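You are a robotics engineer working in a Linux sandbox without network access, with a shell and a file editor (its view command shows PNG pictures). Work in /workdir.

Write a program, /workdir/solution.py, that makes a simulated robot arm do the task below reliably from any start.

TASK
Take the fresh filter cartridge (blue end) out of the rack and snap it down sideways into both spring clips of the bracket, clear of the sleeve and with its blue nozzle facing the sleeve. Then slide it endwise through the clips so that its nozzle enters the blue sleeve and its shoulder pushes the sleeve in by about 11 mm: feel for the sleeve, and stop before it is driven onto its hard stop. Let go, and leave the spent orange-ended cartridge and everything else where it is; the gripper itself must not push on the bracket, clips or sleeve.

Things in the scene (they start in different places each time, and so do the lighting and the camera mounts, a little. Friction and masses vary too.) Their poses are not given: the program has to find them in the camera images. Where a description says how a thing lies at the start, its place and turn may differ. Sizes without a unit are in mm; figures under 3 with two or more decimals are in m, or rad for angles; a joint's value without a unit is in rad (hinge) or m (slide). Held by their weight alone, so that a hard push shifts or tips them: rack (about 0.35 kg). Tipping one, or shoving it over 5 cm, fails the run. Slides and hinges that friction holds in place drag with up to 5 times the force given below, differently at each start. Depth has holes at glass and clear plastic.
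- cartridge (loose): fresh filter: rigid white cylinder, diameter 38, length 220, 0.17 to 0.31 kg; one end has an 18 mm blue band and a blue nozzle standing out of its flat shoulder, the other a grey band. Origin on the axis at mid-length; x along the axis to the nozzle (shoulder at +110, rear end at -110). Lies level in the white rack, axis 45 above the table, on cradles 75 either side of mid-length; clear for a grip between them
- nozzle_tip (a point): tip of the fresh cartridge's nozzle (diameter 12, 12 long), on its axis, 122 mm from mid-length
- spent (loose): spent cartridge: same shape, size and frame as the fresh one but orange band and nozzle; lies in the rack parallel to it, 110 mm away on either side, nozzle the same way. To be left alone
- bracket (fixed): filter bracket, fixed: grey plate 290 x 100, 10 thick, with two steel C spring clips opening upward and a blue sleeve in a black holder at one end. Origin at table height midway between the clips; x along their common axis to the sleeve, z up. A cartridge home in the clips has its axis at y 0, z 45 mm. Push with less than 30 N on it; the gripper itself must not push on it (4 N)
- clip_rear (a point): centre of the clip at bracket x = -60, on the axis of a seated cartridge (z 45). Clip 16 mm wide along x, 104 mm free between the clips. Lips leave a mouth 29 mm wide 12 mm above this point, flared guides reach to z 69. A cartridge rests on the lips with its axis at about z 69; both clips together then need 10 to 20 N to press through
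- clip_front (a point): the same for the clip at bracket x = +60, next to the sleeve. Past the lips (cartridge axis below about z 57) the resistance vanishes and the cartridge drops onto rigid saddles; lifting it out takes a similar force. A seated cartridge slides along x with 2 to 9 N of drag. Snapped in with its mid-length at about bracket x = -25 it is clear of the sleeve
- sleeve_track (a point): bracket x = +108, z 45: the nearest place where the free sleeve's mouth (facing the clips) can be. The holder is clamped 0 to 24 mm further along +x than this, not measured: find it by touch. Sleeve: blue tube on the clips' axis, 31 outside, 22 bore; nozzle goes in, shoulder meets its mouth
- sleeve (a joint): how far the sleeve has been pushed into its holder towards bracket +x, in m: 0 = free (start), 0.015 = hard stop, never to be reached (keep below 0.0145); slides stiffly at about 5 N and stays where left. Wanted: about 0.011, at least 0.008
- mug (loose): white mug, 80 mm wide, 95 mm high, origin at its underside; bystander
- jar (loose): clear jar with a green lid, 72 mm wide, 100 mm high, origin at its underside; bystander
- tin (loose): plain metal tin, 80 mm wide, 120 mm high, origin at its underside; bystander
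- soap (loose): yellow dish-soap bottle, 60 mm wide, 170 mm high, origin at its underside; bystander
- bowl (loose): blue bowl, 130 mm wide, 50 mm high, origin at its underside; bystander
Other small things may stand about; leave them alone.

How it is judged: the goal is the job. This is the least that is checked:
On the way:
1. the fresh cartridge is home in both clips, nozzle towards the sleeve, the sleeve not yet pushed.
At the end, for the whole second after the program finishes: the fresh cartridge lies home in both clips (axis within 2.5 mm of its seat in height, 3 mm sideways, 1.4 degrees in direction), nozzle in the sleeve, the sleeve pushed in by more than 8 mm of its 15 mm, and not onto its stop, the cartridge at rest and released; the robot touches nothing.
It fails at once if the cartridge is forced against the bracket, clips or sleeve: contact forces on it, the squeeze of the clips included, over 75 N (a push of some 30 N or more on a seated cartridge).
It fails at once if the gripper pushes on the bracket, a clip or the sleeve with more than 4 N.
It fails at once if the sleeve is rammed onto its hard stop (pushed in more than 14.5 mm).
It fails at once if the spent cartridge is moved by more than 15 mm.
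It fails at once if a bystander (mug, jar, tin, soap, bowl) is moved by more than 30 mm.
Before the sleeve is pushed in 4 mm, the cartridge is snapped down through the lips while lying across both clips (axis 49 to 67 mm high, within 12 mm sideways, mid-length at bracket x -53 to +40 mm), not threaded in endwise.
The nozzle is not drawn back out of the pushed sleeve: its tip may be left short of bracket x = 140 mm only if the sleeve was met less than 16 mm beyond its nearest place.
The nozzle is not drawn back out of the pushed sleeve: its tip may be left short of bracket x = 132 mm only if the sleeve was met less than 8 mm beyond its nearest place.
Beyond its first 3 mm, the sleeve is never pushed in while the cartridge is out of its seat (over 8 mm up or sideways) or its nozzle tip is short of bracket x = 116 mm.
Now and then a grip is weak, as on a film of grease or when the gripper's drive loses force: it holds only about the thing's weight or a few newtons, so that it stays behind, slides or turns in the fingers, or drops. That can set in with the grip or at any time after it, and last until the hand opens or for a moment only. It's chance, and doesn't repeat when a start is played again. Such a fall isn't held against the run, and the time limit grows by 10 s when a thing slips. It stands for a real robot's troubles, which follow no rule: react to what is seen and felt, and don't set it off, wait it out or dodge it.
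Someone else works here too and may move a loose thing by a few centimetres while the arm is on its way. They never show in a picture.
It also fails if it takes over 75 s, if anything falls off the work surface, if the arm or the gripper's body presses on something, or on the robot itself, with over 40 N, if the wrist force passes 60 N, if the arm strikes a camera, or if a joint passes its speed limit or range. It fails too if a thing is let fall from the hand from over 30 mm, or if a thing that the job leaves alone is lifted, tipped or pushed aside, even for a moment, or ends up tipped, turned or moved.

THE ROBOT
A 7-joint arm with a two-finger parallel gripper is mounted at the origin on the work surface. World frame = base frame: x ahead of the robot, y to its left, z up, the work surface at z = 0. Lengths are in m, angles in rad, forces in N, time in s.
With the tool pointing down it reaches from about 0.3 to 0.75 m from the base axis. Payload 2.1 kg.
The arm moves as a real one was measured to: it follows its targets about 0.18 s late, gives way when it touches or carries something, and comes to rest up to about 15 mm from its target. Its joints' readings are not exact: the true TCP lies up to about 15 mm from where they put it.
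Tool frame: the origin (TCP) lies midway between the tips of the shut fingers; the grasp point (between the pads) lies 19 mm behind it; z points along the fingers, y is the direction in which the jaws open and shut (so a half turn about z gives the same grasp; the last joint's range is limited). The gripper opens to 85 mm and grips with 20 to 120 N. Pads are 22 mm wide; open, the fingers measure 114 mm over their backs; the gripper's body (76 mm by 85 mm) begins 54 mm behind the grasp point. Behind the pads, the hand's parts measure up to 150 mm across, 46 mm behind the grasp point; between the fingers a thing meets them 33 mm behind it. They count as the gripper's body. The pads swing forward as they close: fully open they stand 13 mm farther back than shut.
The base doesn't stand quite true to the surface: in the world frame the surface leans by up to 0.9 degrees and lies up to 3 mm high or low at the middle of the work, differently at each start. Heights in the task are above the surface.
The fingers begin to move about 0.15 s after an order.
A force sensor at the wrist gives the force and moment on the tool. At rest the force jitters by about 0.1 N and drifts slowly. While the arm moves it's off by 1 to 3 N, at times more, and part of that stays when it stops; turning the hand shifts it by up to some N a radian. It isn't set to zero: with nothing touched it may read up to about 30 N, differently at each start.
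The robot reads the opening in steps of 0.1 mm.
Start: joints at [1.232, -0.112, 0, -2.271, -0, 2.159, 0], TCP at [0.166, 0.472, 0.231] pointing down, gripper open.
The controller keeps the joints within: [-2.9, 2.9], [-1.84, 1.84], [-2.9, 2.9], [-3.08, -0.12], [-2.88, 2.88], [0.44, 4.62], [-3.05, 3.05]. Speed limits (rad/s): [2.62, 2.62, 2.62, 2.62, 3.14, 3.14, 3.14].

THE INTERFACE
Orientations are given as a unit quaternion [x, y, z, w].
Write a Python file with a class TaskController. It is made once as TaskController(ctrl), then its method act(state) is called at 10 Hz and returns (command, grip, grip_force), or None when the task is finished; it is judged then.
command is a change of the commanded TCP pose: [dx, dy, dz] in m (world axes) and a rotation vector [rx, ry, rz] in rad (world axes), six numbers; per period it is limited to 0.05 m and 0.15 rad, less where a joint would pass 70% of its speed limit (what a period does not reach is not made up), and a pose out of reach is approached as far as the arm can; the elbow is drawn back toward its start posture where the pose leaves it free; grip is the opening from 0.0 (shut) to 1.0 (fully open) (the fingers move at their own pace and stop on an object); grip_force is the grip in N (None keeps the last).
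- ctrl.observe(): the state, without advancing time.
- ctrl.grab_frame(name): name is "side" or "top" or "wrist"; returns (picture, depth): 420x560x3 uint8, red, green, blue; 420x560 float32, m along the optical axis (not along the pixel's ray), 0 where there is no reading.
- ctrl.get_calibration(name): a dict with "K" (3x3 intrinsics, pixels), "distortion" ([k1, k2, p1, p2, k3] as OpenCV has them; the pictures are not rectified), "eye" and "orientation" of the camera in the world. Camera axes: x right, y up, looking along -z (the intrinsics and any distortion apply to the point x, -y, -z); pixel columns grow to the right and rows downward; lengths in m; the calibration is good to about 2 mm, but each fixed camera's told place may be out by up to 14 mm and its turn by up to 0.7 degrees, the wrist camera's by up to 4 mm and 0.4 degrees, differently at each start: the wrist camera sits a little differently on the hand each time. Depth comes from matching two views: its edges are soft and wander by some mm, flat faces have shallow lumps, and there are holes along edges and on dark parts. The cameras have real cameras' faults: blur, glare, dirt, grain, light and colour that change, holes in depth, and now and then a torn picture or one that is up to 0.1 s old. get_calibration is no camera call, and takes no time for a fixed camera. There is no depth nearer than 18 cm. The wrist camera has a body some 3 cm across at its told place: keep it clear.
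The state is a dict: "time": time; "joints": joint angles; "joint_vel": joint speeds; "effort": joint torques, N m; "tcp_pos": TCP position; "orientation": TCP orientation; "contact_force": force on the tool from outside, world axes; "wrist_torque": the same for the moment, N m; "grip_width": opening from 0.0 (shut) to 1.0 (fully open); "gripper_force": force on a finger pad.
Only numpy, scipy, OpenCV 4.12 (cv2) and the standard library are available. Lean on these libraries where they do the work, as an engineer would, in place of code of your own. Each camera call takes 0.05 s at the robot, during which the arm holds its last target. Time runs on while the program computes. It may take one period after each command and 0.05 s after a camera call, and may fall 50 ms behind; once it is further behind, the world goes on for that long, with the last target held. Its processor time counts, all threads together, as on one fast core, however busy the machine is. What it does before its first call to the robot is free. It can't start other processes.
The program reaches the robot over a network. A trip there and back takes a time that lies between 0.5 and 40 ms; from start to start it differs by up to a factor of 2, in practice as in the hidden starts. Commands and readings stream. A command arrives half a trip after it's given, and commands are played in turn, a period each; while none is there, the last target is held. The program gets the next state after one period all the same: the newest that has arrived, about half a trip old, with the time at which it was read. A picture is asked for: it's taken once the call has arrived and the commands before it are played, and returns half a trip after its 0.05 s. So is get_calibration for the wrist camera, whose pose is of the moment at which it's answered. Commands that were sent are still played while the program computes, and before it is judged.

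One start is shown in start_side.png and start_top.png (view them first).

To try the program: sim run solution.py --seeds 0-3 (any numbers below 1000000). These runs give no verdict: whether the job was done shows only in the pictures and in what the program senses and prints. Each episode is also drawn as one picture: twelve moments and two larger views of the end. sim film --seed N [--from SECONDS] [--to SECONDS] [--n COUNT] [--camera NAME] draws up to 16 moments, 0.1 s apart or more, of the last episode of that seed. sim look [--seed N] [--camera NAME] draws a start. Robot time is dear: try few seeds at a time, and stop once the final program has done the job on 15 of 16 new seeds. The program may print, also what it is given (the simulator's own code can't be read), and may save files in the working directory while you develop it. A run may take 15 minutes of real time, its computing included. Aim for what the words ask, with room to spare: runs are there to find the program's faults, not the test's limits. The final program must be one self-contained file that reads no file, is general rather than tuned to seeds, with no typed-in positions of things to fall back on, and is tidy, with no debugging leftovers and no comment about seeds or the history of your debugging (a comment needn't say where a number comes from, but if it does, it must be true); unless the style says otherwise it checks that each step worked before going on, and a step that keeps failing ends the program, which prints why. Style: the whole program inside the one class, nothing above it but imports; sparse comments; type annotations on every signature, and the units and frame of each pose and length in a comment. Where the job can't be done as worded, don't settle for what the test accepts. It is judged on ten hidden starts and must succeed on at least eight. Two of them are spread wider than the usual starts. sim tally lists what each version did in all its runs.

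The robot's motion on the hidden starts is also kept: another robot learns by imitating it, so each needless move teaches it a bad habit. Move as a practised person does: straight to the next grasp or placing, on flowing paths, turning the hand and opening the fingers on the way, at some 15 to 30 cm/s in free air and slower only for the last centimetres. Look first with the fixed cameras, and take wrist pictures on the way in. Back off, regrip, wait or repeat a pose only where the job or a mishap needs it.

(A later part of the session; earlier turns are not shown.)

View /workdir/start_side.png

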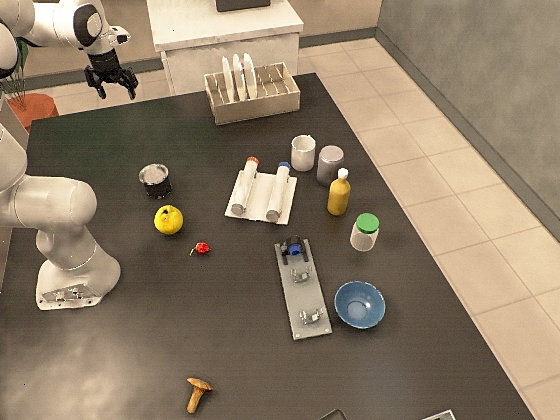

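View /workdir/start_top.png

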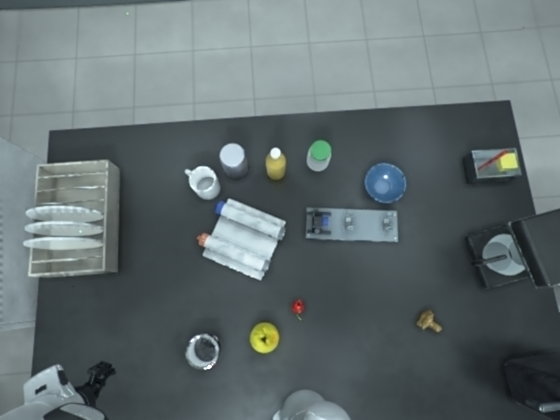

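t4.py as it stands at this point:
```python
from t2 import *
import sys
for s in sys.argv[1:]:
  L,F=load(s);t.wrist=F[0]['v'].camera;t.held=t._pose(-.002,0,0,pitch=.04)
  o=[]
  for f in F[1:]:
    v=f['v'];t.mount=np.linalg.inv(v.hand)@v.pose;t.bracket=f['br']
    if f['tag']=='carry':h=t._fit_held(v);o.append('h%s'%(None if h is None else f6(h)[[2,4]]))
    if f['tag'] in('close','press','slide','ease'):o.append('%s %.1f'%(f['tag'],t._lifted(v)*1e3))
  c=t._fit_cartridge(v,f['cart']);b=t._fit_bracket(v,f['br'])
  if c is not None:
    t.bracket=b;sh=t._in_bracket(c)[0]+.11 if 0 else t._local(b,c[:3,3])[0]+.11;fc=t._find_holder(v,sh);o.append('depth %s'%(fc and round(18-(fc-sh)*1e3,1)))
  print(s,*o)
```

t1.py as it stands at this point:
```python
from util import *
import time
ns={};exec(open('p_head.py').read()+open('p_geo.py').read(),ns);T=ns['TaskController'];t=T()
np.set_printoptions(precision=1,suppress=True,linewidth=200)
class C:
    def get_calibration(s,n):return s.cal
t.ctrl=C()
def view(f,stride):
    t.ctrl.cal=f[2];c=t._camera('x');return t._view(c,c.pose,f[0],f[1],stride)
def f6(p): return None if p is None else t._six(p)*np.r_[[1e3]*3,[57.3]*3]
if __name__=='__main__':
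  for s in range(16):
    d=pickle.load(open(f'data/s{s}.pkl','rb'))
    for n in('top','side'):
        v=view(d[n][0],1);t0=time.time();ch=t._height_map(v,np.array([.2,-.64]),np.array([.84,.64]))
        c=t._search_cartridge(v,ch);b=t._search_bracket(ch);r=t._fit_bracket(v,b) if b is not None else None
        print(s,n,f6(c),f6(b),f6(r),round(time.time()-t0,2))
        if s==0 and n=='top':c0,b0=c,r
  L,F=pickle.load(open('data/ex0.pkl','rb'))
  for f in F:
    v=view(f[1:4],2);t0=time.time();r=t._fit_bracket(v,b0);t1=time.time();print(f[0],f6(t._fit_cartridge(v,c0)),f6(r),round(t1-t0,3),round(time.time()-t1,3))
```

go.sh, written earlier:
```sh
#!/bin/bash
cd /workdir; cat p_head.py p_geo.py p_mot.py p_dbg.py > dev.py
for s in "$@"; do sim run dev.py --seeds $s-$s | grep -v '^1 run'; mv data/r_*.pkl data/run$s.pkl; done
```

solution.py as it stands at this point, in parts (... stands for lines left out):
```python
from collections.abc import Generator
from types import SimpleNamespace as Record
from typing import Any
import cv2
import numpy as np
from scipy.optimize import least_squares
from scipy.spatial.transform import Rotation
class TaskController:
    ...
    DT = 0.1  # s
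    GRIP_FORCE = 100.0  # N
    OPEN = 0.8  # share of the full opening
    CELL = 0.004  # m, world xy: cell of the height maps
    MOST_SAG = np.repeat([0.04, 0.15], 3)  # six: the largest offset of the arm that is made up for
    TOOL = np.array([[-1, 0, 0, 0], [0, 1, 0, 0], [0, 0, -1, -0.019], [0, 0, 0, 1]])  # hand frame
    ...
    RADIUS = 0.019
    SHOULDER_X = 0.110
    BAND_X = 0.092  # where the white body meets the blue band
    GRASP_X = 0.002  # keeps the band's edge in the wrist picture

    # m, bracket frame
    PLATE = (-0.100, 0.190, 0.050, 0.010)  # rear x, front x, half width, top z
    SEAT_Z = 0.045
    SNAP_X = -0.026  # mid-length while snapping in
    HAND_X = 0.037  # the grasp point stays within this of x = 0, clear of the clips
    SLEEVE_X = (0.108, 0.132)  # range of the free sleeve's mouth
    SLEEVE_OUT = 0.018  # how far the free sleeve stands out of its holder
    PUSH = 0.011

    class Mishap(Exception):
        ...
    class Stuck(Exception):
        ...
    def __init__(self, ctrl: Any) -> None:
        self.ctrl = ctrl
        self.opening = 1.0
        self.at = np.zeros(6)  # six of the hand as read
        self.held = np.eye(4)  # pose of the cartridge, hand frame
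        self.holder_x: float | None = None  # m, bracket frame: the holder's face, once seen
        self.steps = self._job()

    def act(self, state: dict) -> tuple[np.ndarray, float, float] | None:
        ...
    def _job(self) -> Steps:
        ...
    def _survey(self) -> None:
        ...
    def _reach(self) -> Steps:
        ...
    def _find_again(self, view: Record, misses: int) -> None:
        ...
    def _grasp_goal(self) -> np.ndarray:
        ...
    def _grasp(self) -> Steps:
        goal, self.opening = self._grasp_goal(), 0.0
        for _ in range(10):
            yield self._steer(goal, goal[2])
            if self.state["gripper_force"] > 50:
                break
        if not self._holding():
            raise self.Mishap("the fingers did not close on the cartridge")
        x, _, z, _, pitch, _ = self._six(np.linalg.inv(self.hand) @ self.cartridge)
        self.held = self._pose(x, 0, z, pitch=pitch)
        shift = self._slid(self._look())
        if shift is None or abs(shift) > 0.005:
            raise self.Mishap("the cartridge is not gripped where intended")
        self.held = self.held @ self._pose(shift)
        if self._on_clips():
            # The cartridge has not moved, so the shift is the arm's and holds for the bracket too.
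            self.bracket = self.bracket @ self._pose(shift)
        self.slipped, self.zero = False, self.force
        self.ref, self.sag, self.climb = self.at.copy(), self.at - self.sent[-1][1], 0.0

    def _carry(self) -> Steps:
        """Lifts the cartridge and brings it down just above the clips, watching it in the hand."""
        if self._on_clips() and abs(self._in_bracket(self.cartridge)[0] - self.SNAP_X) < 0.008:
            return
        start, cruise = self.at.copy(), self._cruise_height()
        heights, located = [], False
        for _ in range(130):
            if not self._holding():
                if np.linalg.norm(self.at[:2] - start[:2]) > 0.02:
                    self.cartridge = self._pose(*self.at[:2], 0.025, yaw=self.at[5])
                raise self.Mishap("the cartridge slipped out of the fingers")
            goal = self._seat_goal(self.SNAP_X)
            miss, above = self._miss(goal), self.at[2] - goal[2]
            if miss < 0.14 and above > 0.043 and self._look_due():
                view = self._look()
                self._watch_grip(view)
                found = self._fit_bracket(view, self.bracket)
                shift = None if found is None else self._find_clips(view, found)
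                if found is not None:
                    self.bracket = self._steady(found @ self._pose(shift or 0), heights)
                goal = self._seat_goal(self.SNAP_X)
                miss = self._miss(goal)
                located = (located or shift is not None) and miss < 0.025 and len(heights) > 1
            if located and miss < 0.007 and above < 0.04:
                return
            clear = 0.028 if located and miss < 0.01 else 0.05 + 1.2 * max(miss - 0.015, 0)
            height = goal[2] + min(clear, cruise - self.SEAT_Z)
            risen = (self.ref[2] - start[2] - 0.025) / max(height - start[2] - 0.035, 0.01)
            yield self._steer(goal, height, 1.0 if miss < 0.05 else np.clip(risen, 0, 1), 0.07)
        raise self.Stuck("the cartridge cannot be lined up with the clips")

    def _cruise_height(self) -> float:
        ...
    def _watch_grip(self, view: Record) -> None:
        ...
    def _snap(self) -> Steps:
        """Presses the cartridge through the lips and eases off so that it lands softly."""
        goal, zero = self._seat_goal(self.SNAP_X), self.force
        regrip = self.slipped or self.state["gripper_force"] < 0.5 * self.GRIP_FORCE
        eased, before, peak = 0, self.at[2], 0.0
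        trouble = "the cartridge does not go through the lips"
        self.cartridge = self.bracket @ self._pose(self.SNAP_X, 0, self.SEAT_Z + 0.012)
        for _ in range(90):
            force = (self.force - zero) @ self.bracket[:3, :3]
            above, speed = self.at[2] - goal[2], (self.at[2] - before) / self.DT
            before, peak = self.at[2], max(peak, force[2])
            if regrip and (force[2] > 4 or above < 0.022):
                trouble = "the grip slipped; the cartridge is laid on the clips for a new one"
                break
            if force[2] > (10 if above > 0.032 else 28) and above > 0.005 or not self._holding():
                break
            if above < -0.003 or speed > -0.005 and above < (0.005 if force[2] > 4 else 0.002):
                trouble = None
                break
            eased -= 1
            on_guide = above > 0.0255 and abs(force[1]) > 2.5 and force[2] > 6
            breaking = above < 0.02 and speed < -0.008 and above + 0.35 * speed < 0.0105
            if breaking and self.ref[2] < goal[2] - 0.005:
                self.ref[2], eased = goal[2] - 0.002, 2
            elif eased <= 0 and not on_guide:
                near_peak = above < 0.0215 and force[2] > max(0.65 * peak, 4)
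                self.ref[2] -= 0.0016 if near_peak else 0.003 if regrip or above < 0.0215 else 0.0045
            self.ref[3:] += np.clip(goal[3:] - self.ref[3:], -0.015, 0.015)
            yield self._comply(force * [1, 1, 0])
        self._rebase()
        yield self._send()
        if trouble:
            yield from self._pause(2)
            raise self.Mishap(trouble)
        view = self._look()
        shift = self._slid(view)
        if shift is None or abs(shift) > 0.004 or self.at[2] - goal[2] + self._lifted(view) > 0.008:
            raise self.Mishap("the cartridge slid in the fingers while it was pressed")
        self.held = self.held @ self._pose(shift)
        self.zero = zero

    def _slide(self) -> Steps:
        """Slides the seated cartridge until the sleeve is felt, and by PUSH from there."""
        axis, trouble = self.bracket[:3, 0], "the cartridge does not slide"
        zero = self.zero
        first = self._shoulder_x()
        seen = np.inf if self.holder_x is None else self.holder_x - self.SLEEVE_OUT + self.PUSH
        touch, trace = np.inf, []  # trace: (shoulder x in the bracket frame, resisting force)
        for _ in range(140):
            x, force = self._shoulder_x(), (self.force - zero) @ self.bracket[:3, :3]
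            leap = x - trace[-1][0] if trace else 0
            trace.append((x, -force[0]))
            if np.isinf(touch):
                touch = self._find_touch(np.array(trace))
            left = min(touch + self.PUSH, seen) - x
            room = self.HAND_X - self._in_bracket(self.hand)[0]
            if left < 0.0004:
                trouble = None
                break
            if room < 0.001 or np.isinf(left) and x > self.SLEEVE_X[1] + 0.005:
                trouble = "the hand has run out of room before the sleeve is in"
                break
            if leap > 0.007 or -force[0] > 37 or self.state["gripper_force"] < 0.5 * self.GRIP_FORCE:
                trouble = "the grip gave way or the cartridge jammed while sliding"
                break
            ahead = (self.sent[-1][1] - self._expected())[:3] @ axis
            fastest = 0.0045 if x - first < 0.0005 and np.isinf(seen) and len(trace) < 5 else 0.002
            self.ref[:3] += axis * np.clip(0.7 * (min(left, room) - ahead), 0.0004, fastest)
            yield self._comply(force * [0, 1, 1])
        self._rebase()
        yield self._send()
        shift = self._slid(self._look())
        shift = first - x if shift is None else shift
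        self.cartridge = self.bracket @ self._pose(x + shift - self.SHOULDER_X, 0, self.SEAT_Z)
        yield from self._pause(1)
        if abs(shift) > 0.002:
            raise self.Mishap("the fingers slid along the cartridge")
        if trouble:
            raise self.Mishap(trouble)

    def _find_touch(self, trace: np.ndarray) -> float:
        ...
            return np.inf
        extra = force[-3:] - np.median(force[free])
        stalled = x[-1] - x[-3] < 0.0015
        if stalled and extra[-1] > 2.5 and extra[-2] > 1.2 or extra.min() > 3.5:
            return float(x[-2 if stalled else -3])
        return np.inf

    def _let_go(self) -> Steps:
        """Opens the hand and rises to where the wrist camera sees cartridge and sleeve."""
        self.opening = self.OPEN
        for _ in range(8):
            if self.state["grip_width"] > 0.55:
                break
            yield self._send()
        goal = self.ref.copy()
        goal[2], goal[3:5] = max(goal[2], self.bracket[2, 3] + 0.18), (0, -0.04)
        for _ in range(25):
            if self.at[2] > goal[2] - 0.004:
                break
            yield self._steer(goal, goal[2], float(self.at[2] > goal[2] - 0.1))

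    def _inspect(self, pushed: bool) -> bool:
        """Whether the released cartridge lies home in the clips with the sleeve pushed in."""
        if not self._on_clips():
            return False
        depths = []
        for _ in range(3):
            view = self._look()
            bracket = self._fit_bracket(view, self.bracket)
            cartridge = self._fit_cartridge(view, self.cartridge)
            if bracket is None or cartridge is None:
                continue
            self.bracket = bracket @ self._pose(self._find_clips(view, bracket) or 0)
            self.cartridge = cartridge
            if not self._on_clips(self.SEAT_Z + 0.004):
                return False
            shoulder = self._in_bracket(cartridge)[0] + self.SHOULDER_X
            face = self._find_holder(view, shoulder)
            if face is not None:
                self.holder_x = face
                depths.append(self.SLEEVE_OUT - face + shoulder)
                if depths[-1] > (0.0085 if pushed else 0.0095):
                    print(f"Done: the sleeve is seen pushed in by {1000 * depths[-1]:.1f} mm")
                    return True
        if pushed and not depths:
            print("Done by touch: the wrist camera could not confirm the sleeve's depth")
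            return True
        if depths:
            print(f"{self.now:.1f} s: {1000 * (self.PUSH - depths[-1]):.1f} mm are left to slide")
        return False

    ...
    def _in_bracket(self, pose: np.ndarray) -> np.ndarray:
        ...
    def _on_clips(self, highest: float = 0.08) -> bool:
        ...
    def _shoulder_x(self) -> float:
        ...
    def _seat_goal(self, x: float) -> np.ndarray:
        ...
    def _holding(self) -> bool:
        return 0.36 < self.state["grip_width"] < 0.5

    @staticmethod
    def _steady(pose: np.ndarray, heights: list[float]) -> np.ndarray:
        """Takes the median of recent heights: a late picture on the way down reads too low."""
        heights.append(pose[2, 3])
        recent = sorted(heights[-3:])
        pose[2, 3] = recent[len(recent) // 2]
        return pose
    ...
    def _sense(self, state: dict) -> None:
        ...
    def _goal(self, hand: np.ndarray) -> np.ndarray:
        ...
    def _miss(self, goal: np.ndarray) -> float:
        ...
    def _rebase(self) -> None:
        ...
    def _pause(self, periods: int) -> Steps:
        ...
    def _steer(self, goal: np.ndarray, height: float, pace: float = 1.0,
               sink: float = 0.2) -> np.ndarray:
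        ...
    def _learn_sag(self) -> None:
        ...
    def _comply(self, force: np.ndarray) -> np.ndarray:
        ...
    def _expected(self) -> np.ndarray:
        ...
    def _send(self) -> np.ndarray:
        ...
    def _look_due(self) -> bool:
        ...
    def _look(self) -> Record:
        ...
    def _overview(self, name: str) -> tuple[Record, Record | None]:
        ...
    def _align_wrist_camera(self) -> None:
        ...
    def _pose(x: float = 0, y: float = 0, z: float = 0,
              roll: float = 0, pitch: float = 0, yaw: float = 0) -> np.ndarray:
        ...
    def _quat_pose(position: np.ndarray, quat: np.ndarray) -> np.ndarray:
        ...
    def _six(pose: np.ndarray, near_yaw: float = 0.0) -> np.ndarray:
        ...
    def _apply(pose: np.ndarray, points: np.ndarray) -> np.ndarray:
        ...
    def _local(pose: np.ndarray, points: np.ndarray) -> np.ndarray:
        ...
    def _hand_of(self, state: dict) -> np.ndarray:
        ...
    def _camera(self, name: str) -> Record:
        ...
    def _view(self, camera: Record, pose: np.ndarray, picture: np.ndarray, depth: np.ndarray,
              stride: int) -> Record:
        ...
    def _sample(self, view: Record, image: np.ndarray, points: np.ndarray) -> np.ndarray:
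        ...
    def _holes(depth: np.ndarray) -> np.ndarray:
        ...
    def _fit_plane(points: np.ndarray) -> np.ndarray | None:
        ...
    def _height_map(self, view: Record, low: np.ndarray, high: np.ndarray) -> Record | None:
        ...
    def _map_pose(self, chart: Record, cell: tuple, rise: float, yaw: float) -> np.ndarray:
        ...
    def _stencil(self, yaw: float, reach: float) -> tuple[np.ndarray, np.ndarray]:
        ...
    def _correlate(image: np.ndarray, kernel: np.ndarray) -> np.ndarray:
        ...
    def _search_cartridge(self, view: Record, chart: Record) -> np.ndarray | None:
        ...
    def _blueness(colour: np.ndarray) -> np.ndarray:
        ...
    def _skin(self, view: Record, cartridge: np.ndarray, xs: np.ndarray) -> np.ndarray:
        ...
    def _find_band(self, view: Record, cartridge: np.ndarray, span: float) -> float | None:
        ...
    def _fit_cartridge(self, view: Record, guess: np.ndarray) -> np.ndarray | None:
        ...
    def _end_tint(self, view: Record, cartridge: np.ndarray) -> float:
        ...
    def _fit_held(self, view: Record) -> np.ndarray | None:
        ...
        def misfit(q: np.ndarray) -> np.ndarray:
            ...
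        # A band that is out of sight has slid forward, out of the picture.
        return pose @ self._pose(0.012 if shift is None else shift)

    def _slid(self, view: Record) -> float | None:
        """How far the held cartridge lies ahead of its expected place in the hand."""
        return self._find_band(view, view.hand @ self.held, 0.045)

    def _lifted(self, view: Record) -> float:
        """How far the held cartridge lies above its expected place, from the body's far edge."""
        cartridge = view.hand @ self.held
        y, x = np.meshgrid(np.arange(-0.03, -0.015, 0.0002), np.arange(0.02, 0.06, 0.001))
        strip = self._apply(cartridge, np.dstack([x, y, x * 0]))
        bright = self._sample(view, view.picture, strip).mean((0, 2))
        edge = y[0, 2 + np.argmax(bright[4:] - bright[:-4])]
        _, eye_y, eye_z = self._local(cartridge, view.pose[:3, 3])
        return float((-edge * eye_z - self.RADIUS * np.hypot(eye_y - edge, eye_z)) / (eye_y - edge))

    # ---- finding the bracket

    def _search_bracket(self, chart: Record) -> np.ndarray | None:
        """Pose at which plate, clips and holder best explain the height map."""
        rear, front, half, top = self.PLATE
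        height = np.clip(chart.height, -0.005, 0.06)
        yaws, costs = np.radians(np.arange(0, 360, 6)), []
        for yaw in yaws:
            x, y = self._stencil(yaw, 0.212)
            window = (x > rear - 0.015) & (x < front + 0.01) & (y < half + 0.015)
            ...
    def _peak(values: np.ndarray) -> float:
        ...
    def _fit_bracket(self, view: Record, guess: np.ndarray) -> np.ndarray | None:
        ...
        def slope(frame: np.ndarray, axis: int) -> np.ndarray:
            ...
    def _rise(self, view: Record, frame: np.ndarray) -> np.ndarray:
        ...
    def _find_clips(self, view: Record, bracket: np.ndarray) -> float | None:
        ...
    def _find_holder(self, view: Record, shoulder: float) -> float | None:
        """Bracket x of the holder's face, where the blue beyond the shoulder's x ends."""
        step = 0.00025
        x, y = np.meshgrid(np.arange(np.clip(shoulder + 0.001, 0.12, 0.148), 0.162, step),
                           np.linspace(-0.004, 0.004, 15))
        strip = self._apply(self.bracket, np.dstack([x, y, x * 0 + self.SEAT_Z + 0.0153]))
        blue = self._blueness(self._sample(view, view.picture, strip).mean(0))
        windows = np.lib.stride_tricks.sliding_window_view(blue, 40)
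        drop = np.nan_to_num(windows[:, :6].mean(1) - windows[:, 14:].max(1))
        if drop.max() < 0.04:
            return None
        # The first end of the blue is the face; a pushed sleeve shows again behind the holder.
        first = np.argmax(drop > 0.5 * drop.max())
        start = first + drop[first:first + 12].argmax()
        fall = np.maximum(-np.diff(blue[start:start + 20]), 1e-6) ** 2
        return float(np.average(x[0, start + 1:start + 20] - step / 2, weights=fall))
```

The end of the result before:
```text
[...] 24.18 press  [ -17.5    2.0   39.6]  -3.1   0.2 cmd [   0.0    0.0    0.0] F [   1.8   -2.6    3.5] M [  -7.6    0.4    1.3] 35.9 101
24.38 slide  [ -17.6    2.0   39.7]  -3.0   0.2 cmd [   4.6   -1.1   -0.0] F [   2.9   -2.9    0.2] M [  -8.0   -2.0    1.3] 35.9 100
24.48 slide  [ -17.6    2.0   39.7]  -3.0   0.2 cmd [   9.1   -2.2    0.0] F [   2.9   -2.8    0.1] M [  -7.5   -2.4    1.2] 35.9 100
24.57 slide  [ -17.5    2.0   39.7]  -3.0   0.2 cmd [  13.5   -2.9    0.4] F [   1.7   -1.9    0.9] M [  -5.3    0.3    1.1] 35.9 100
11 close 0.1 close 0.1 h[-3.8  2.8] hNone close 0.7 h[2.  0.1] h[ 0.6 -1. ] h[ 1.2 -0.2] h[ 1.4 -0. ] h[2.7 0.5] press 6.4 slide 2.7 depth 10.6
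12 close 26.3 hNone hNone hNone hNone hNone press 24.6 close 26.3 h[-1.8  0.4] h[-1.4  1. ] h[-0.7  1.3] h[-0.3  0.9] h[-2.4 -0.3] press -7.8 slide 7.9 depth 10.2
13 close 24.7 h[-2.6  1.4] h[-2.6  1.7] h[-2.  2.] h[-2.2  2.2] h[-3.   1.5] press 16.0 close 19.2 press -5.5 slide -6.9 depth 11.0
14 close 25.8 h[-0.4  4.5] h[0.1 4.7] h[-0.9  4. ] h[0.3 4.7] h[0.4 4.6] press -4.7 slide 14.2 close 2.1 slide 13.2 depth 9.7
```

```bash
cd /workdir; python3 - <<'E'
def rep(a,b):
    global s
    assert a in s,a
    s=s.replace(a,b)
s=open('p_geo.py').read()
a=s.index("    def _lifted");b=s.index("    # ---- finding the bracket")
s=s[:a]+'''    def _lifted(self, view: Record) -> float:
        """How far the held cartridge lies above its expected place, from its apparent width."""
        cartridge, angles = view.hand @ self.held, []
        _, eye_y, eye_z = self._local(cartridge, view.pose[:3, 3])
        for side, widest in ((1, 0.023), (-1, 0.029)):
            y, x = np.meshgrid(side * np.arange(0.016, widest, 0.0002),
                               np.arange(0.02, 0.055, 0.001))
            strip = self._apply(cartridge, np.dstack([x, y, x * 0]))
            bright = self._sample(view, view.picture, strip).mean((0, 2))
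            edge = y[0, 2 + np.argmax(np.abs(bright[4:] - bright[:-4]))]
            angles.append(np.arctan2(edge - eye_y, eye_z))
        distance = self.RADIUS / np.sin((angles[0] - angles[1]) / 2)
        return float(eye_z - distance * np.cos(np.mean(angles)))

'''+s[b:]
rep("0.148), 0.162, step)","0.148), 0.177, step)")
rep('''        windows = np.lib.stride_tricks.sliding_window_view(blue, 40)
        drop = np.nan_to_num(windows[:, :6].mean(1) - windows[:, 14:].max(1))
''','''        windows = np.lib.stride_tricks.sliding_window_view(blue, 90)
        beyond = np.where(np.isnan(windows[:, 36]), np.nan, np.fmax.reduce(windows[:, 14:], 1))
        drop = np.nan_to_num(windows[:, :6].mean(1) - beyond)
''')
open('p_geo.py','w').write(s)
s=open('p_mot.py').read()
rep('''        goal, self.opening = self._grasp_goal(), 0.0
''','''        goal, self.opening, self.zero = self._grasp_goal(), 0.0, self.force
''')
rep('''            if self.state["gripper_force"] > 50:
''','''            if self._firm():
''')
rep('''        if not self._holding():
            raise self.Mishap("the fingers did not close on the cartridge")''','''        if not self._firm():
            raise self.Mishap("the fingers did not close firmly on the cartridge")''')
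rep("self.slipped, self.zero = False, self.force","self.slipped = False")
rep('''            goal = self._seat_goal(self.SNAP_X)
            miss, above =''','''            if not self._firm() and self.ref[2] < start[2] + 0.025:
                self._rebase()
                yield from self._pause(3)
                raise self.Mishap("the grip is too weak to lift the cartridge")
            goal = self._seat_goal(self.SNAP_X)
            miss, above =''')
rep('''above < 0.04:
                return
''','''above < 0.04:
                self.zero = self.force
                return
''')
rep('''        goal, zero = self._seat_goal(self.SNAP_X), self.force
        regrip = self.slipped or self.state["gripper_force"] < 0.5 * self.GRIP_FORCE
''','''        goal, regrip = self._seat_goal(self.SNAP_X), self.slipped or not self._firm()
''')
rep("force = (self.force - zero) @ self.bracket[:3, :3]\n","force = self._load()\n")
rep("x, force = self._shoulder_x(), (self.force - zero) @ self.bracket[:3, :3]","x, force = self._shoulder_x(), self._load()")
rep("        self.zero = zero\n","");rep("        zero = self.zero\n","")
rep('''-force[0] > 37 or self.state["gripper_force"] < 0.5 * self.GRIP_FORCE''','-force[0] > 37 or not self._firm()')
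rep("if above < -0.003 or","if above < -0.007 or")
rep('''        if trouble:
            yield from self._pause(2)
            raise self.Mishap(trouble)
''','''        if trouble:
            raise self.Mishap(trouble)
''')
rep('''        yield from self._pause(1)
        if abs(shift)''','''        if abs(shift)''')
a=s.index("    def _let_go");b=s.index("    def _inspect")
s=s[:a]+'''    def _let_go(self) -> Steps:
        """Opens the unloaded hand and rises to where the wrist camera sees the cartridge."""
        around = self._holding()
        for _ in range(5):
            if not around or np.abs(self._load()).max() < 5:
                break
            yield self._send()
        self.opening = self.OPEN
        for _ in range(8):
            if not around or self.state["grip_width"] > 0.55:
                break
            yield self._send()
        goal, table = self.ref.copy(), self.bracket[2, 3]
        goal[2], goal[3:5] = max(goal[2], table + (0.18 if self._on_clips() else 0.14)), (0, -0.04)
        for _ in range(25):
            if self.at[2] > goal[2] - 0.004 and self.state["grip_width"] > 0.55:
                break
            yield self._steer(goal, goal[2], float(self.at[2] > table + 0.08))

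'''+s[b:]
rep('''        return 0.36 < self.state["grip_width"] < 0.5
''','''        return 0.36 < self.state["grip_width"] < 0.5

    def _firm(self) -> bool:
        return self._holding() and self.state["gripper_force"] > 0.4 * self.GRIP_FORCE

    def _load(self) -> np.ndarray:
        """Force on the hand since it last touched nothing, bracket frame."""
        return (self.force - self.zero) @ self.bracket[:3, :3]
''')
rep('''        self.held = np.eye(4)''','''        self.zero = np.zeros(3)  # N, world frame: the force sensor's reading with nothing touched
        self.held = np.eye(4)''')
open('p_mot.py','w').write(s)
s=open('p_head.py').read()
rep("SNAP_X = -0.026","SNAP_X = -0.027")
open('p_head.py','w').write(s)
E
export OMP_NUM_THREADS=1; python3 t4.py 1 2 3 4 5 6 7 8 9 10 11 12 13 14 | sed 's/h\[[^]]*\] //g; s/hNone //g'; python3 t1.py | head -32| grep top | cut -c1-160; ./go.sh; cat solution.py | sed -n 1,420p
```

```text
1 close 4.2 press 2.9 close 1.1 slide -8.4 depth 10.6
2 close 1.3 press 0.7 slide -0.5 depth 10.1
3 close -1.0 close 0.8 press 1.4 slide -5.7 depth 10.8
4 close -0.4 press -1.0 close -1.7 slide -1.3 depth 10.5
5 close -6.8 close 0.1 press 0.8 close 0.2 slide -8.3 depth 9.6
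6 close 0.7 press 0.1 slide -6.1 depth 10.0
7 close -0.9 press -2.2 slide -17.1 depth 10.3
8 close 21.8 press -2.9 slide -5.1 depth 10.7
9 close -5.3 press -5.9 slide -17.6 depth 10.2
10 close -3.4 press -4.1 slide 5.9 depth 10.6
11 close -1.9 close -2.6 close 2.6 press 6.0 slide 5.2 depth 10.6
12 close -2.3 press 2.4 close 0.3 press 0.3 slide 5.1 depth 10.2
13 close 22.3 press 13.6 close 15.4 press -4.6 slide -15.2 depth 11.0
14 close -1.8 press -3.7 slide 21.7 close -3.1 slide 8.2 depth 9.7
0 top [562.  -86.   48.8   0.    0.   96. ] [514.  274.    8.1   0.    0.   72. ] [508.7 273.2   7.3   0.7  -0.5  70. ] 0.59
1 top [382.  358.   42.5   0.    0.   96. ] [ 478.  -150.    -8.3    0.     0.   108. ] [ 477.6 -145.2   -8.3    0.5   -0.9  108. ] 0.68
2 top [ 518.  -226.    44.3    0.     0.    72. ] [542. 198.   5.   0.   0.  72.] [542.7 196.1   5.    0.   -0.9  73.4] 0.63
3 top [602.  166.   50.8   0.    0.   84. ] [ 566.  -330.     7.3    0.     0.    96. ] [ 559.  -328.1    7.7   -0.8    0.2   93.5] 0.49
4 top [ 422. -278.   35.    0.    0.   54.] [590. 118. -12.   0.   0.  72.] [585.2 112.5 -12.7   0.7  -0.   72. ] 0.49
5 top [542.  314.   46.7   0.    0.   78. ] [ 466.  -294.    -2.6    0.     0.    84. ] [ 460.5 -289.9   -2.9    0.4   -0.6   80.9] 0.49
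6 top [566.  -98.   46.8   0.    0.   72. ] [434.  266.    1.9   0.    0.   84. ] [435.3 270.    1.9   0.4   0.6  85.4] 0.5
7 top [566.  286.   48.8   0.    0.  120. ] [ 450.  -166.    -0.9    0.     0.    78. ] [ 451.3 -168.1   -1.2   -0.7   -0.9   79.5] 0.51
8 top [ 558.  -234.    51.9    0.     0.    96. ] [446.  242.    7.4   0.    0.  102. ] [442.6 239.    7.    0.4   0.  101.2] 0.51
9 top [598.  262.   43.4   0.    0.  102. ] [ 478.  -262.     3.9    0.     0.   102. ] [ 473.5 -258.6    3.9    0.7    0.4  100.7] 0.66
10 top [ 438.  -282.    49.6    0.     0.   108. ] [510.  230.   12.6   0.    0.   78. ] [504.6 227.7  12.9   1.   -0.6  75.4] 0.58
11 top [ 506. -126.   45.    0.    0.   78.] [446.  270.   -1.9   0.    0.   72. ] [444.2 262.1  -1.7   0.1   0.2  71.6] 0.51
12 top [566.  314.   43.2   0.    0.   78. ] [ 506.  -134.    -1.3    0.     0.    78. ] [ 501.4 -135.2   -1.9   -1.1   -0.4   76.9] 0.5
13 top [510.  274.   59.4   0.    0.   84. ] [ 530.  -170.    13.1    0.     0.    78. ] [ 535.6 -160.5   12.5   -0.1   -0.3   80.2] 0.51
14 top [618.  190.   36.3   0.    0.  102. ] [ 602.  -218.    -4.9    0.     0.   108. ] [ 595.8 -222.    -4.8   -0.     0.5  104.9] 0.57
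15 top [ 418.  -354.    40.7    0.     0.    84. ] [602.  226.    3.1   0.    0.   72. ] [600.6 230.5   4.    0.4  -0.5  71.8] 0.51
from collections.abc import Generator
from types import SimpleNamespace as Record
from typing import Any

import cv2
import numpy as np
from scipy.optimize import least_squares
from scipy.spatial.transform import Rotation


class TaskController:
    """Moves the fresh cartridge from the rack into the clips and slides it into the sleeve.

    Units are m, rad, N and s. A pose is a 4x4 matrix and a "six" is (x, y, z, roll, pitch, yaw),
    both in the world frame unless stated. The hand frame lies at the grasp point, with x towards
    the wrist camera and z towards the wrist. Cartridge and bracket frames are the task's.
    """

    Steps = Generator[np.ndarray, None, None]

    DT = 0.1  # s
    GRIP_FORCE = 100.0  # N
    OPEN = 0.8  # share of the full opening
    CELL = 0.004  # m, world xy: cell of the height maps
    MOST_SAG = np.repeat([0.04, 0.15], 3)  # six: the largest offset of the arm that is made up for
    TOOL = np.array([[-1, 0, 0, 0], [0, 1, 0, 0], [0, 0, -1, -0.019], [0, 0, 0, 1]])  # hand frame

    # m, cartridge frame
    RADIUS = 0.019
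    SHOULDER_X = 0.110
    BAND_X = 0.092  # where the white body meets the blue band
    GRASP_X = 0.002  # keeps the band's edge in the wrist picture

    # m, bracket frame
    PLATE = (-0.100, 0.190, 0.050, 0.010)  # rear x, front x, half width, top z
    SEAT_Z = 0.045
    SNAP_X = -0.027  # mid-length while snapping in
    HAND_X = 0.037  # the grasp point stays within this of x = 0, clear of the clips
    SLEEVE_X = (0.108, 0.132)  # range of the free sleeve's mouth
    SLEEVE_OUT = 0.018  # how far the free sleeve stands out of its holder
    PUSH = 0.011

    class Mishap(Exception):
        """A step failed; the hand lets go, looks again and retries."""

    class Stuck(Exception):
        """The job cannot go on."""

    def __init__(self, ctrl: Any) -> None:
        self.ctrl = ctrl
        self.opening = 1.0
        self.at = np.zeros(6)  # six of the hand as read
        self.zero = np.zeros(3)  # N, world frame: the force sensor's reading with nothing touched
        self.held = np.eye(4)  # pose of the cartridge, hand frame
        self.holder_x: float | None = None  # m, bracket frame: the holder's face, once seen
        self.steps = self._job()

    def act(self, state: dict) -> tuple[np.ndarray, float, float] | None:
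        self._sense(state)
        command = next(self.steps, None)
        return None if command is None else (command, self.opening, self.GRIP_FORCE)

    # ---- the job

    def _job(self) -> Steps:
        try:
            self._survey()
            for _ in range(6):
                pushed = False
                try:
                    yield from self._reach()
                    yield from self._grasp()
                    if not self._on_clips(self.SEAT_Z + 0.004):
                        yield from self._carry()
                        yield from self._snap()
                    yield from self._slide()
                    pushed = True
                except self.Mishap as mishap:
                    print(f"{self.now:.1f} s: {mishap}")
                yield from self._let_go()
                if self._inspect(pushed):
                    return
            raise self.Stuck("six attempts failed")
        except self.Stuck as reason:
            print(f"Giving up at {self.now:.1f} s: {reason}")

    def _survey(self) -> None:
        """Finds cartridge and bracket with the fixed cameras and readies the wrist camera."""
        self.wrist = self._camera("wrist")
        self.mount = np.linalg.inv(self.hand) @ self.wrist.pose  # camera pose, hand frame
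        self._align_wrist_camera()
        self.cartridge = self.bracket = None
        for name in ("top", "side", "top", "side"):
            view, chart = self._overview(name)
            if chart is None:
                continue
            if self.cartridge is None:
                self.cartridge = self._search_cartridge(view, chart)
            if self.bracket is None and (guess := self._search_bracket(chart)) is not None:
                self.bracket = self._fit_bracket(view, guess)
            if self.cartridge is not None and self.bracket is not None:
                break
        else:
            raise self.Stuck("the fixed cameras do not show both cartridge and bracket")
        tall = np.argwhere((chart.height > 0.08) & (chart.height < 0.2))
        self.obstacles = np.c_[chart.origin + tall * self.CELL, chart.height[tuple(tall.T)]]
        self._sense(self.ctrl.observe())
        self.at = self._goal(self.hand)
        self.sent = [(-np.inf, self.at.copy())]
        self._rebase()

    def _reach(self) -> Steps:
        """Brings the open hand round the cartridge, following it in wrist pictures."""
        self.opening, heights, confirmed, misses, zero = self.OPEN, [], False, 0, self.force
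        waited = 0
        for _ in range(150):
            goal = self._grasp_goal()
            miss, above = self._miss(goal), self.at[2] - goal[2]
            if above > 0.06:
                zero = self.force
                if miss < (0.03 if misses else 0.09) and self._look_due():
                    view = self._look()
                    found = self._fit_cartridge(view, self.cartridge)
                    if found is not None:
                        if np.linalg.norm(found[:3, 3] - self.cartridge[:3, 3]) > 0.02:
                            heights = []
                        self.cartridge = self._steady(found, heights)
                    elif miss < 0.05:
                        misses += 1
                        self._find_again(view, misses)
                    goal = self._grasp_goal()
                    miss = self._miss(goal)
                    confirmed = found is not None and miss < 0.025 and len(heights) > 1
            elif np.linalg.norm(self.force - zero) > 8:
                self._rebase()
                raise self.Mishap("the fingers met something on the way down")
            waited += above < 0.008
            if above < 0.008 and miss < 0.003 + 0.0002 * waited:
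                return
            if confirmed:
                height = goal[2] + (0.07 if miss > 0.012 and above > 0.05 else 0)
            else:
                height = goal[2] + min(0.18, 0.085 + 0.8 * miss + 0.04 * max(misses - 1, 0))
            yield self._steer(goal, height, pace=float(above > 0.04 or confirmed))
        raise self.Mishap("the hand does not get to the cartridge")

    def _find_again(self, view: Record, misses: int) -> None:
        """Searches for a cartridge that is not where it was expected."""
        if misses > 9:
            raise self.Stuck("the fresh cartridge is not to be found")
        chart = self._height_map(view, self.at[:2] - 0.3, self.at[:2] + 0.3)
        found = None if chart is None else self._search_cartridge(view, chart)
        if found is None and misses > 2:
            view, chart = self._overview("side" if misses % 2 else "top")
            found = None if chart is None else self._search_cartridge(view, chart)
        if found is not None:
            self.cartridge = found
        self._sense(self.ctrl.observe())

    def _grasp_goal(self) -> np.ndarray:
        """Six of the hand for the grasp, leaning back against the way it yields when pushing."""
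        along = self.GRASP_X
        if self._on_clips():
            middle = self._in_bracket(self.cartridge)[0]
            along = np.clip(middle + along, 0.005 - self.HAND_X, self.HAND_X - 0.003) - middle
        goal = self._goal(self.cartridge @ self._pose(along, 0, 0.002, pitch=-0.04))
        goal[2] += max(0.025 - self._local(self.bracket, goal[:3])[2], 0)
        return goal

    def _grasp(self) -> Steps:
        goal, self.opening, self.zero = self._grasp_goal(), 0.0, self.force
        for _ in range(10):
            yield self._steer(goal, goal[2])
            if self._firm():
                break
        if not self._firm():
            raise self.Mishap("the fingers did not close firmly on the cartridge")
        x, _, z, _, pitch, _ = self._six(np.linalg.inv(self.hand) @ self.cartridge)
        self.held = self._pose(x, 0, z, pitch=pitch)
        shift = self._slid(self._look())
        if shift is None or abs(shift) > 0.005:
            raise self.Mishap("the cartridge is not gripped where intended")
        self.held = self.held @ self._pose(shift)
        if self._on_clips():
            # The cartridge has not moved, so the shift is the arm's and holds for the bracket too.
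            self.bracket = self.bracket @ self._pose(shift)
        self.slipped = False
        self.ref, self.sag, self.climb = self.at.copy(), self.at - self.sent[-1][1], 0.0

    def _carry(self) -> Steps:
        """Lifts the cartridge and brings it down just above the clips, watching it in the hand."""
        if self._on_clips() and abs(self._in_bracket(self.cartridge)[0] - self.SNAP_X) < 0.008:
            return
        start, cruise = self.at.copy(), self._cruise_height()
        heights, located = [], False
        for _ in range(130):
            if not self._holding():
                if np.linalg.norm(self.at[:2] - start[:2]) > 0.02:
                    self.cartridge = self._pose(*self.at[:2], 0.025, yaw=self.at[5])
                raise self.Mishap("the cartridge slipped out of the fingers")
            if not self._firm() and self.ref[2] < start[2] + 0.025:
                self._rebase()
                yield from self._pause(3)
                raise self.Mishap("the grip is too weak to lift the cartridge")
            goal = self._seat_goal(self.SNAP_X)
            miss, above = self._miss(goal), self.at[2] - goal[2]
            if miss < 0.14 and above > 0.043 and self._look_due():
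                view = self._look()
                self._watch_grip(view)
                found = self._fit_bracket(view, self.bracket)
                shift = None if found is None else self._find_clips(view, found)
                if found is not None:
                    self.bracket = self._steady(found @ self._pose(shift or 0), heights)
                goal = self._seat_goal(self.SNAP_X)
                miss = self._miss(goal)
                located = (located or shift is not None) and miss < 0.025 and len(heights) > 1
            if located and miss < 0.007 and above < 0.04:
                self.zero = self.force
                return
            clear = 0.028 if located and miss < 0.01 else 0.05 + 1.2 * max(miss - 0.015, 0)
            height = goal[2] + min(clear, cruise - self.SEAT_Z)
            risen = (self.ref[2] - start[2] - 0.025) / max(height - start[2] - 0.035, 0.01)
            yield self._steer(goal, height, 1.0 if miss < 0.05 else np.clip(risen, 0, 1), 0.07)
        raise self.Stuck("the cartridge cannot be lined up with the clips")

    def _cruise_height(self) -> float:
        """Height of the cartridge's axis above the table that clears whatever is on the way."""
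        height = 0.135
        for six in np.linspace(self.at, self._seat_goal(self.SNAP_X), 12):
            near = np.abs(self._local(self._pose(*six[:3], yaw=six[5]), self.obstacles))
            near = (near[:, 0] < 0.15) & (near[:, 1] < 0.06)
            if near.sum() > 8:
                height = max(height, np.percentile(self.obstacles[near, 2], 90) + 0.05)
        return height

    def _watch_grip(self, view: Record) -> None:
        """Notes a cartridge that has slid or turned in the fingers, and how it lies now."""
        seen = self._fit_held(view)
        if seen is not None:
            x, _, z, _, pitch, _ = np.abs(self._six(seen) - self._six(self.held))
            if x > 0.004 or z > 0.007 or pitch > 0.08:
                self.held, self.slipped = seen, True

    def _snap(self) -> Steps:
        """Presses the cartridge through the lips and eases off so that it lands softly."""
        goal, regrip = self._seat_goal(self.SNAP_X), self.slipped or not self._firm()
        eased, before, peak = 0, self.at[2], 0.0
        trouble = "the cartridge does not go through the lips"
        self.cartridge = self.bracket @ self._pose(self.SNAP_X, 0, self.SEAT_Z + 0.012)
        for _ in range(90):
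            force = self._load()
            above, speed = self.at[2] - goal[2], (self.at[2] - before) / self.DT
            before, peak = self.at[2], max(peak, force[2])
            if regrip and (force[2] > 4 or above < 0.022):
                trouble = "the grip slipped; the cartridge is laid on the clips for a new one"
                break
            if force[2] > (10 if above > 0.032 else 28) and above > 0.005 or not self._holding():
                break
            if above < -0.007 or speed > -0.005 and above < (0.005 if force[2] > 4 else 0.002):
                trouble = None
                break
            eased -= 1
            on_guide = above > 0.0255 and abs(force[1]) > 2.5 and force[2] > 6
            breaking = above < 0.02 and speed < -0.008 and above + 0.35 * speed < 0.0105
            if breaking and self.ref[2] < goal[2] - 0.005:
                self.ref[2], eased = goal[2] - 0.002, 2
            elif eased <= 0 and not on_guide:
                near_peak = above < 0.0215 and force[2] > max(0.65 * peak, 4)
                self.ref[2] -= 0.0016 if near_peak else 0.003 if regrip or above < 0.0215 else 0.0045
            self.ref[3:] += np.clip(goal[3:] - self.ref[3:], -0.015, 0.015)
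            yield self._comply(force * [1, 1, 0])
        self._rebase()
        yield self._send()
        if trouble:
            raise self.Mishap(trouble)
        view = self._look()
        shift = self._slid(view)
        if shift is None or abs(shift) > 0.004 or self.at[2] - goal[2] + self._lifted(view) > 0.008:
            raise self.Mishap("the cartridge slid in the fingers while it was pressed")
        self.held = self.held @ self._pose(shift)

    def _slide(self) -> Steps:
        """Slides the seated cartridge until the sleeve is felt, and by PUSH from there."""
        axis, trouble = self.bracket[:3, 0], "the cartridge does not slide"
        first = self._shoulder_x()
        seen = np.inf if self.holder_x is None else self.holder_x - self.SLEEVE_OUT + self.PUSH
        touch, trace = np.inf, []  # trace: (shoulder x in the bracket frame, resisting force)
        for _ in range(140):
            x, force = self._shoulder_x(), self._load()
            leap = x - trace[-1][0] if trace else 0
            trace.append((x, -force[0]))
            if np.isinf(touch):
                touch = self._find_touch(np.array(trace))
            left = min(touch + self.PUSH, seen) - x
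            room = self.HAND_X - self._in_bracket(self.hand)[0]
            if left < 0.0004:
                trouble = None
                break
            if room < 0.001 or np.isinf(left) and x > self.SLEEVE_X[1] + 0.005:
                trouble = "the hand has run out of room before the sleeve is in"
                break
            if leap > 0.007 or -force[0] > 37 or not self._firm():
                trouble = "the grip gave way or the cartridge jammed while sliding"
                break
            ahead = (self.sent[-1][1] - self._expected())[:3] @ axis
            fastest = 0.0045 if x - first < 0.0005 and np.isinf(seen) and len(trace) < 5 else 0.002
            self.ref[:3] += axis * np.clip(0.7 * (min(left, room) - ahead), 0.0004, fastest)
            yield self._comply(force * [0, 1, 1])
        self._rebase()
        yield self._send()
        shift = self._slid(self._look())
        shift = first - x if shift is None else shift
        self.cartridge = self.bracket @ self._pose(x + shift - self.SHOULDER_X, 0, self.SEAT_Z)
        if abs(shift) > 0.002:
            raise self.Mishap("the fingers slid along the cartridge")
        if trouble:
            raise self.Mishap(trouble)

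    def _find_touch(self, trace: np.ndarray) -> float:
        """Bracket x at which the shoulder met the sleeve; infinite until that has been felt."""
        x, force = trace.T
        # The clips' drag is what was felt over the last few millimetres of free sliding.
        free = (x > x[0] + 0.001) & (x > x[-1] - 0.012) & (x < x[-1] - 0.0015)
        if free.sum() < 2 or len(x) < 4 or x[-1] < self.SLEEVE_X[0] - 0.004:
            return np.inf
        extra = force[-3:] - np.median(force[free])
        stalled = x[-1] - x[-3] < 0.0015
        if stalled and extra[-1] > 2.5 and extra[-2] > 1.2 or extra.min() > 3.5:
            return float(x[-2 if stalled else -3])
        return np.inf

    def _let_go(self) -> Steps:
        """Opens the unloaded hand and rises to where the wrist camera sees the cartridge."""
        around = self._holding()
        for _ in range(5):
            if not around or np.abs(self._load()).max() < 5:
                break
            yield self._send()
        self.opening = self.OPEN
        for _ in range(8):
            if not around or self.state["grip_width"] > 0.55:
                break
            yield self._send()
        goal, table = self.ref.copy(), self.bracket[2, 3]
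        goal[2], goal[3:5] = max(goal[2], table + (0.18 if self._on_clips() else 0.14)), (0, -0.04)
        for _ in range(25):
            if self.at[2] > goal[2] - 0.004 and self.state["grip_width"] > 0.55:
                break
            yield self._steer(goal, goal[2], float(self.at[2] > table + 0.08))

    def _inspect(self, pushed: bool) -> bool:
        """Whether the released cartridge lies home in the clips with the sleeve pushed in."""
        if not self._on_clips():
            return False
        depths = []
        for _ in range(3):
            view = self._look()
            bracket = self._fit_bracket(view, self.bracket)
            cartridge = self._fit_cartridge(view, self.cartridge)
            if bracket is None or cartridge is None:
                continue
            self.bracket = bracket @ self._pose(self._find_clips(view, bracket) or 0)
            self.cartridge = cartridge
            if not self._on_clips(self.SEAT_Z + 0.004):
                return False
            shoulder = self._in_bracket(cartridge)[0] + self.SHOULDER_X
            face = self._find_holder(view, shoulder)
            if face is not None:
                self.holder_x = face
                depths.append(self.SLEEVE_OUT - face + shoulder)
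                if depths[-1] > (0.0085 if pushed else 0.0095):
                    print(f"Done: the sleeve is seen pushed in by {1000 * depths[-1]:.1f} mm")
                    return True
        if pushed and not depths:
            print("Done by touch: the wrist camera could not confirm the sleeve's depth")
            return True
        if depths:
            print(f"{self.now:.1f} s: {1000 * (self.PUSH - depths[-1]):.1f} mm are left to slide")
        return False

    # ---- where things are

    def _in_bracket(self, pose: np.ndarray) -> np.ndarray:
        return self._six(np.linalg.inv(self.bracket) @ pose)

    def _on_clips(self, highest: float = 0.08) -> bool:
        x, y, z, _, _, yaw = self._in_bracket(self.cartridge)
        return abs(x) < 0.06 and abs(y) < 0.012 and abs(yaw) < 0.1 and 0.035 < z < highest

    def _shoulder_x(self) -> float:
        return self._in_bracket(self.hand @ self.held)[0] + self.SHOULDER_X

    def _seat_goal(self, x: float) -> np.ndarray:
        """Six of the hand that seats the held cartridge with its mid-length at bracket x."""
        return self._goal(self.bracket @ self._pose(x, 0, self.SEAT_Z) @ np.linalg.inv(self.held))

    def _holding(self) -> bool:
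        return 0.36 < self.state["grip_width"] < 0.5

    def _firm(self) -> bool:
        return self._holding() and self.state["gripper_force"] > 0.4 * self.GRIP_FORCE

    def _load(self) -> np.ndarray:
        """Force on the hand since it last touched nothing, bracket frame."""
        return (self.force - self.zero) @ self.bracket[:3, :3]

    @staticmethod
    def _steady(pose: np.ndarray, heights: list[float]) -> np.ndarray:
        """Takes the median of recent heights: a late picture on the way down reads too low."""
        heights.append(pose[2, 3])
        recent = sorted(heights[-3:])
        pose[2, 3] = recent[len(recent) // 2]
        return pose

    # ---- moving

    def _sense(self, state: dict) -> None:
        self.state, self.now, self.force = state, state["time"], state["contact_force"]
        self.hand = self._hand_of(state)
        self.at = self._six(self.hand, self.at[5])
```

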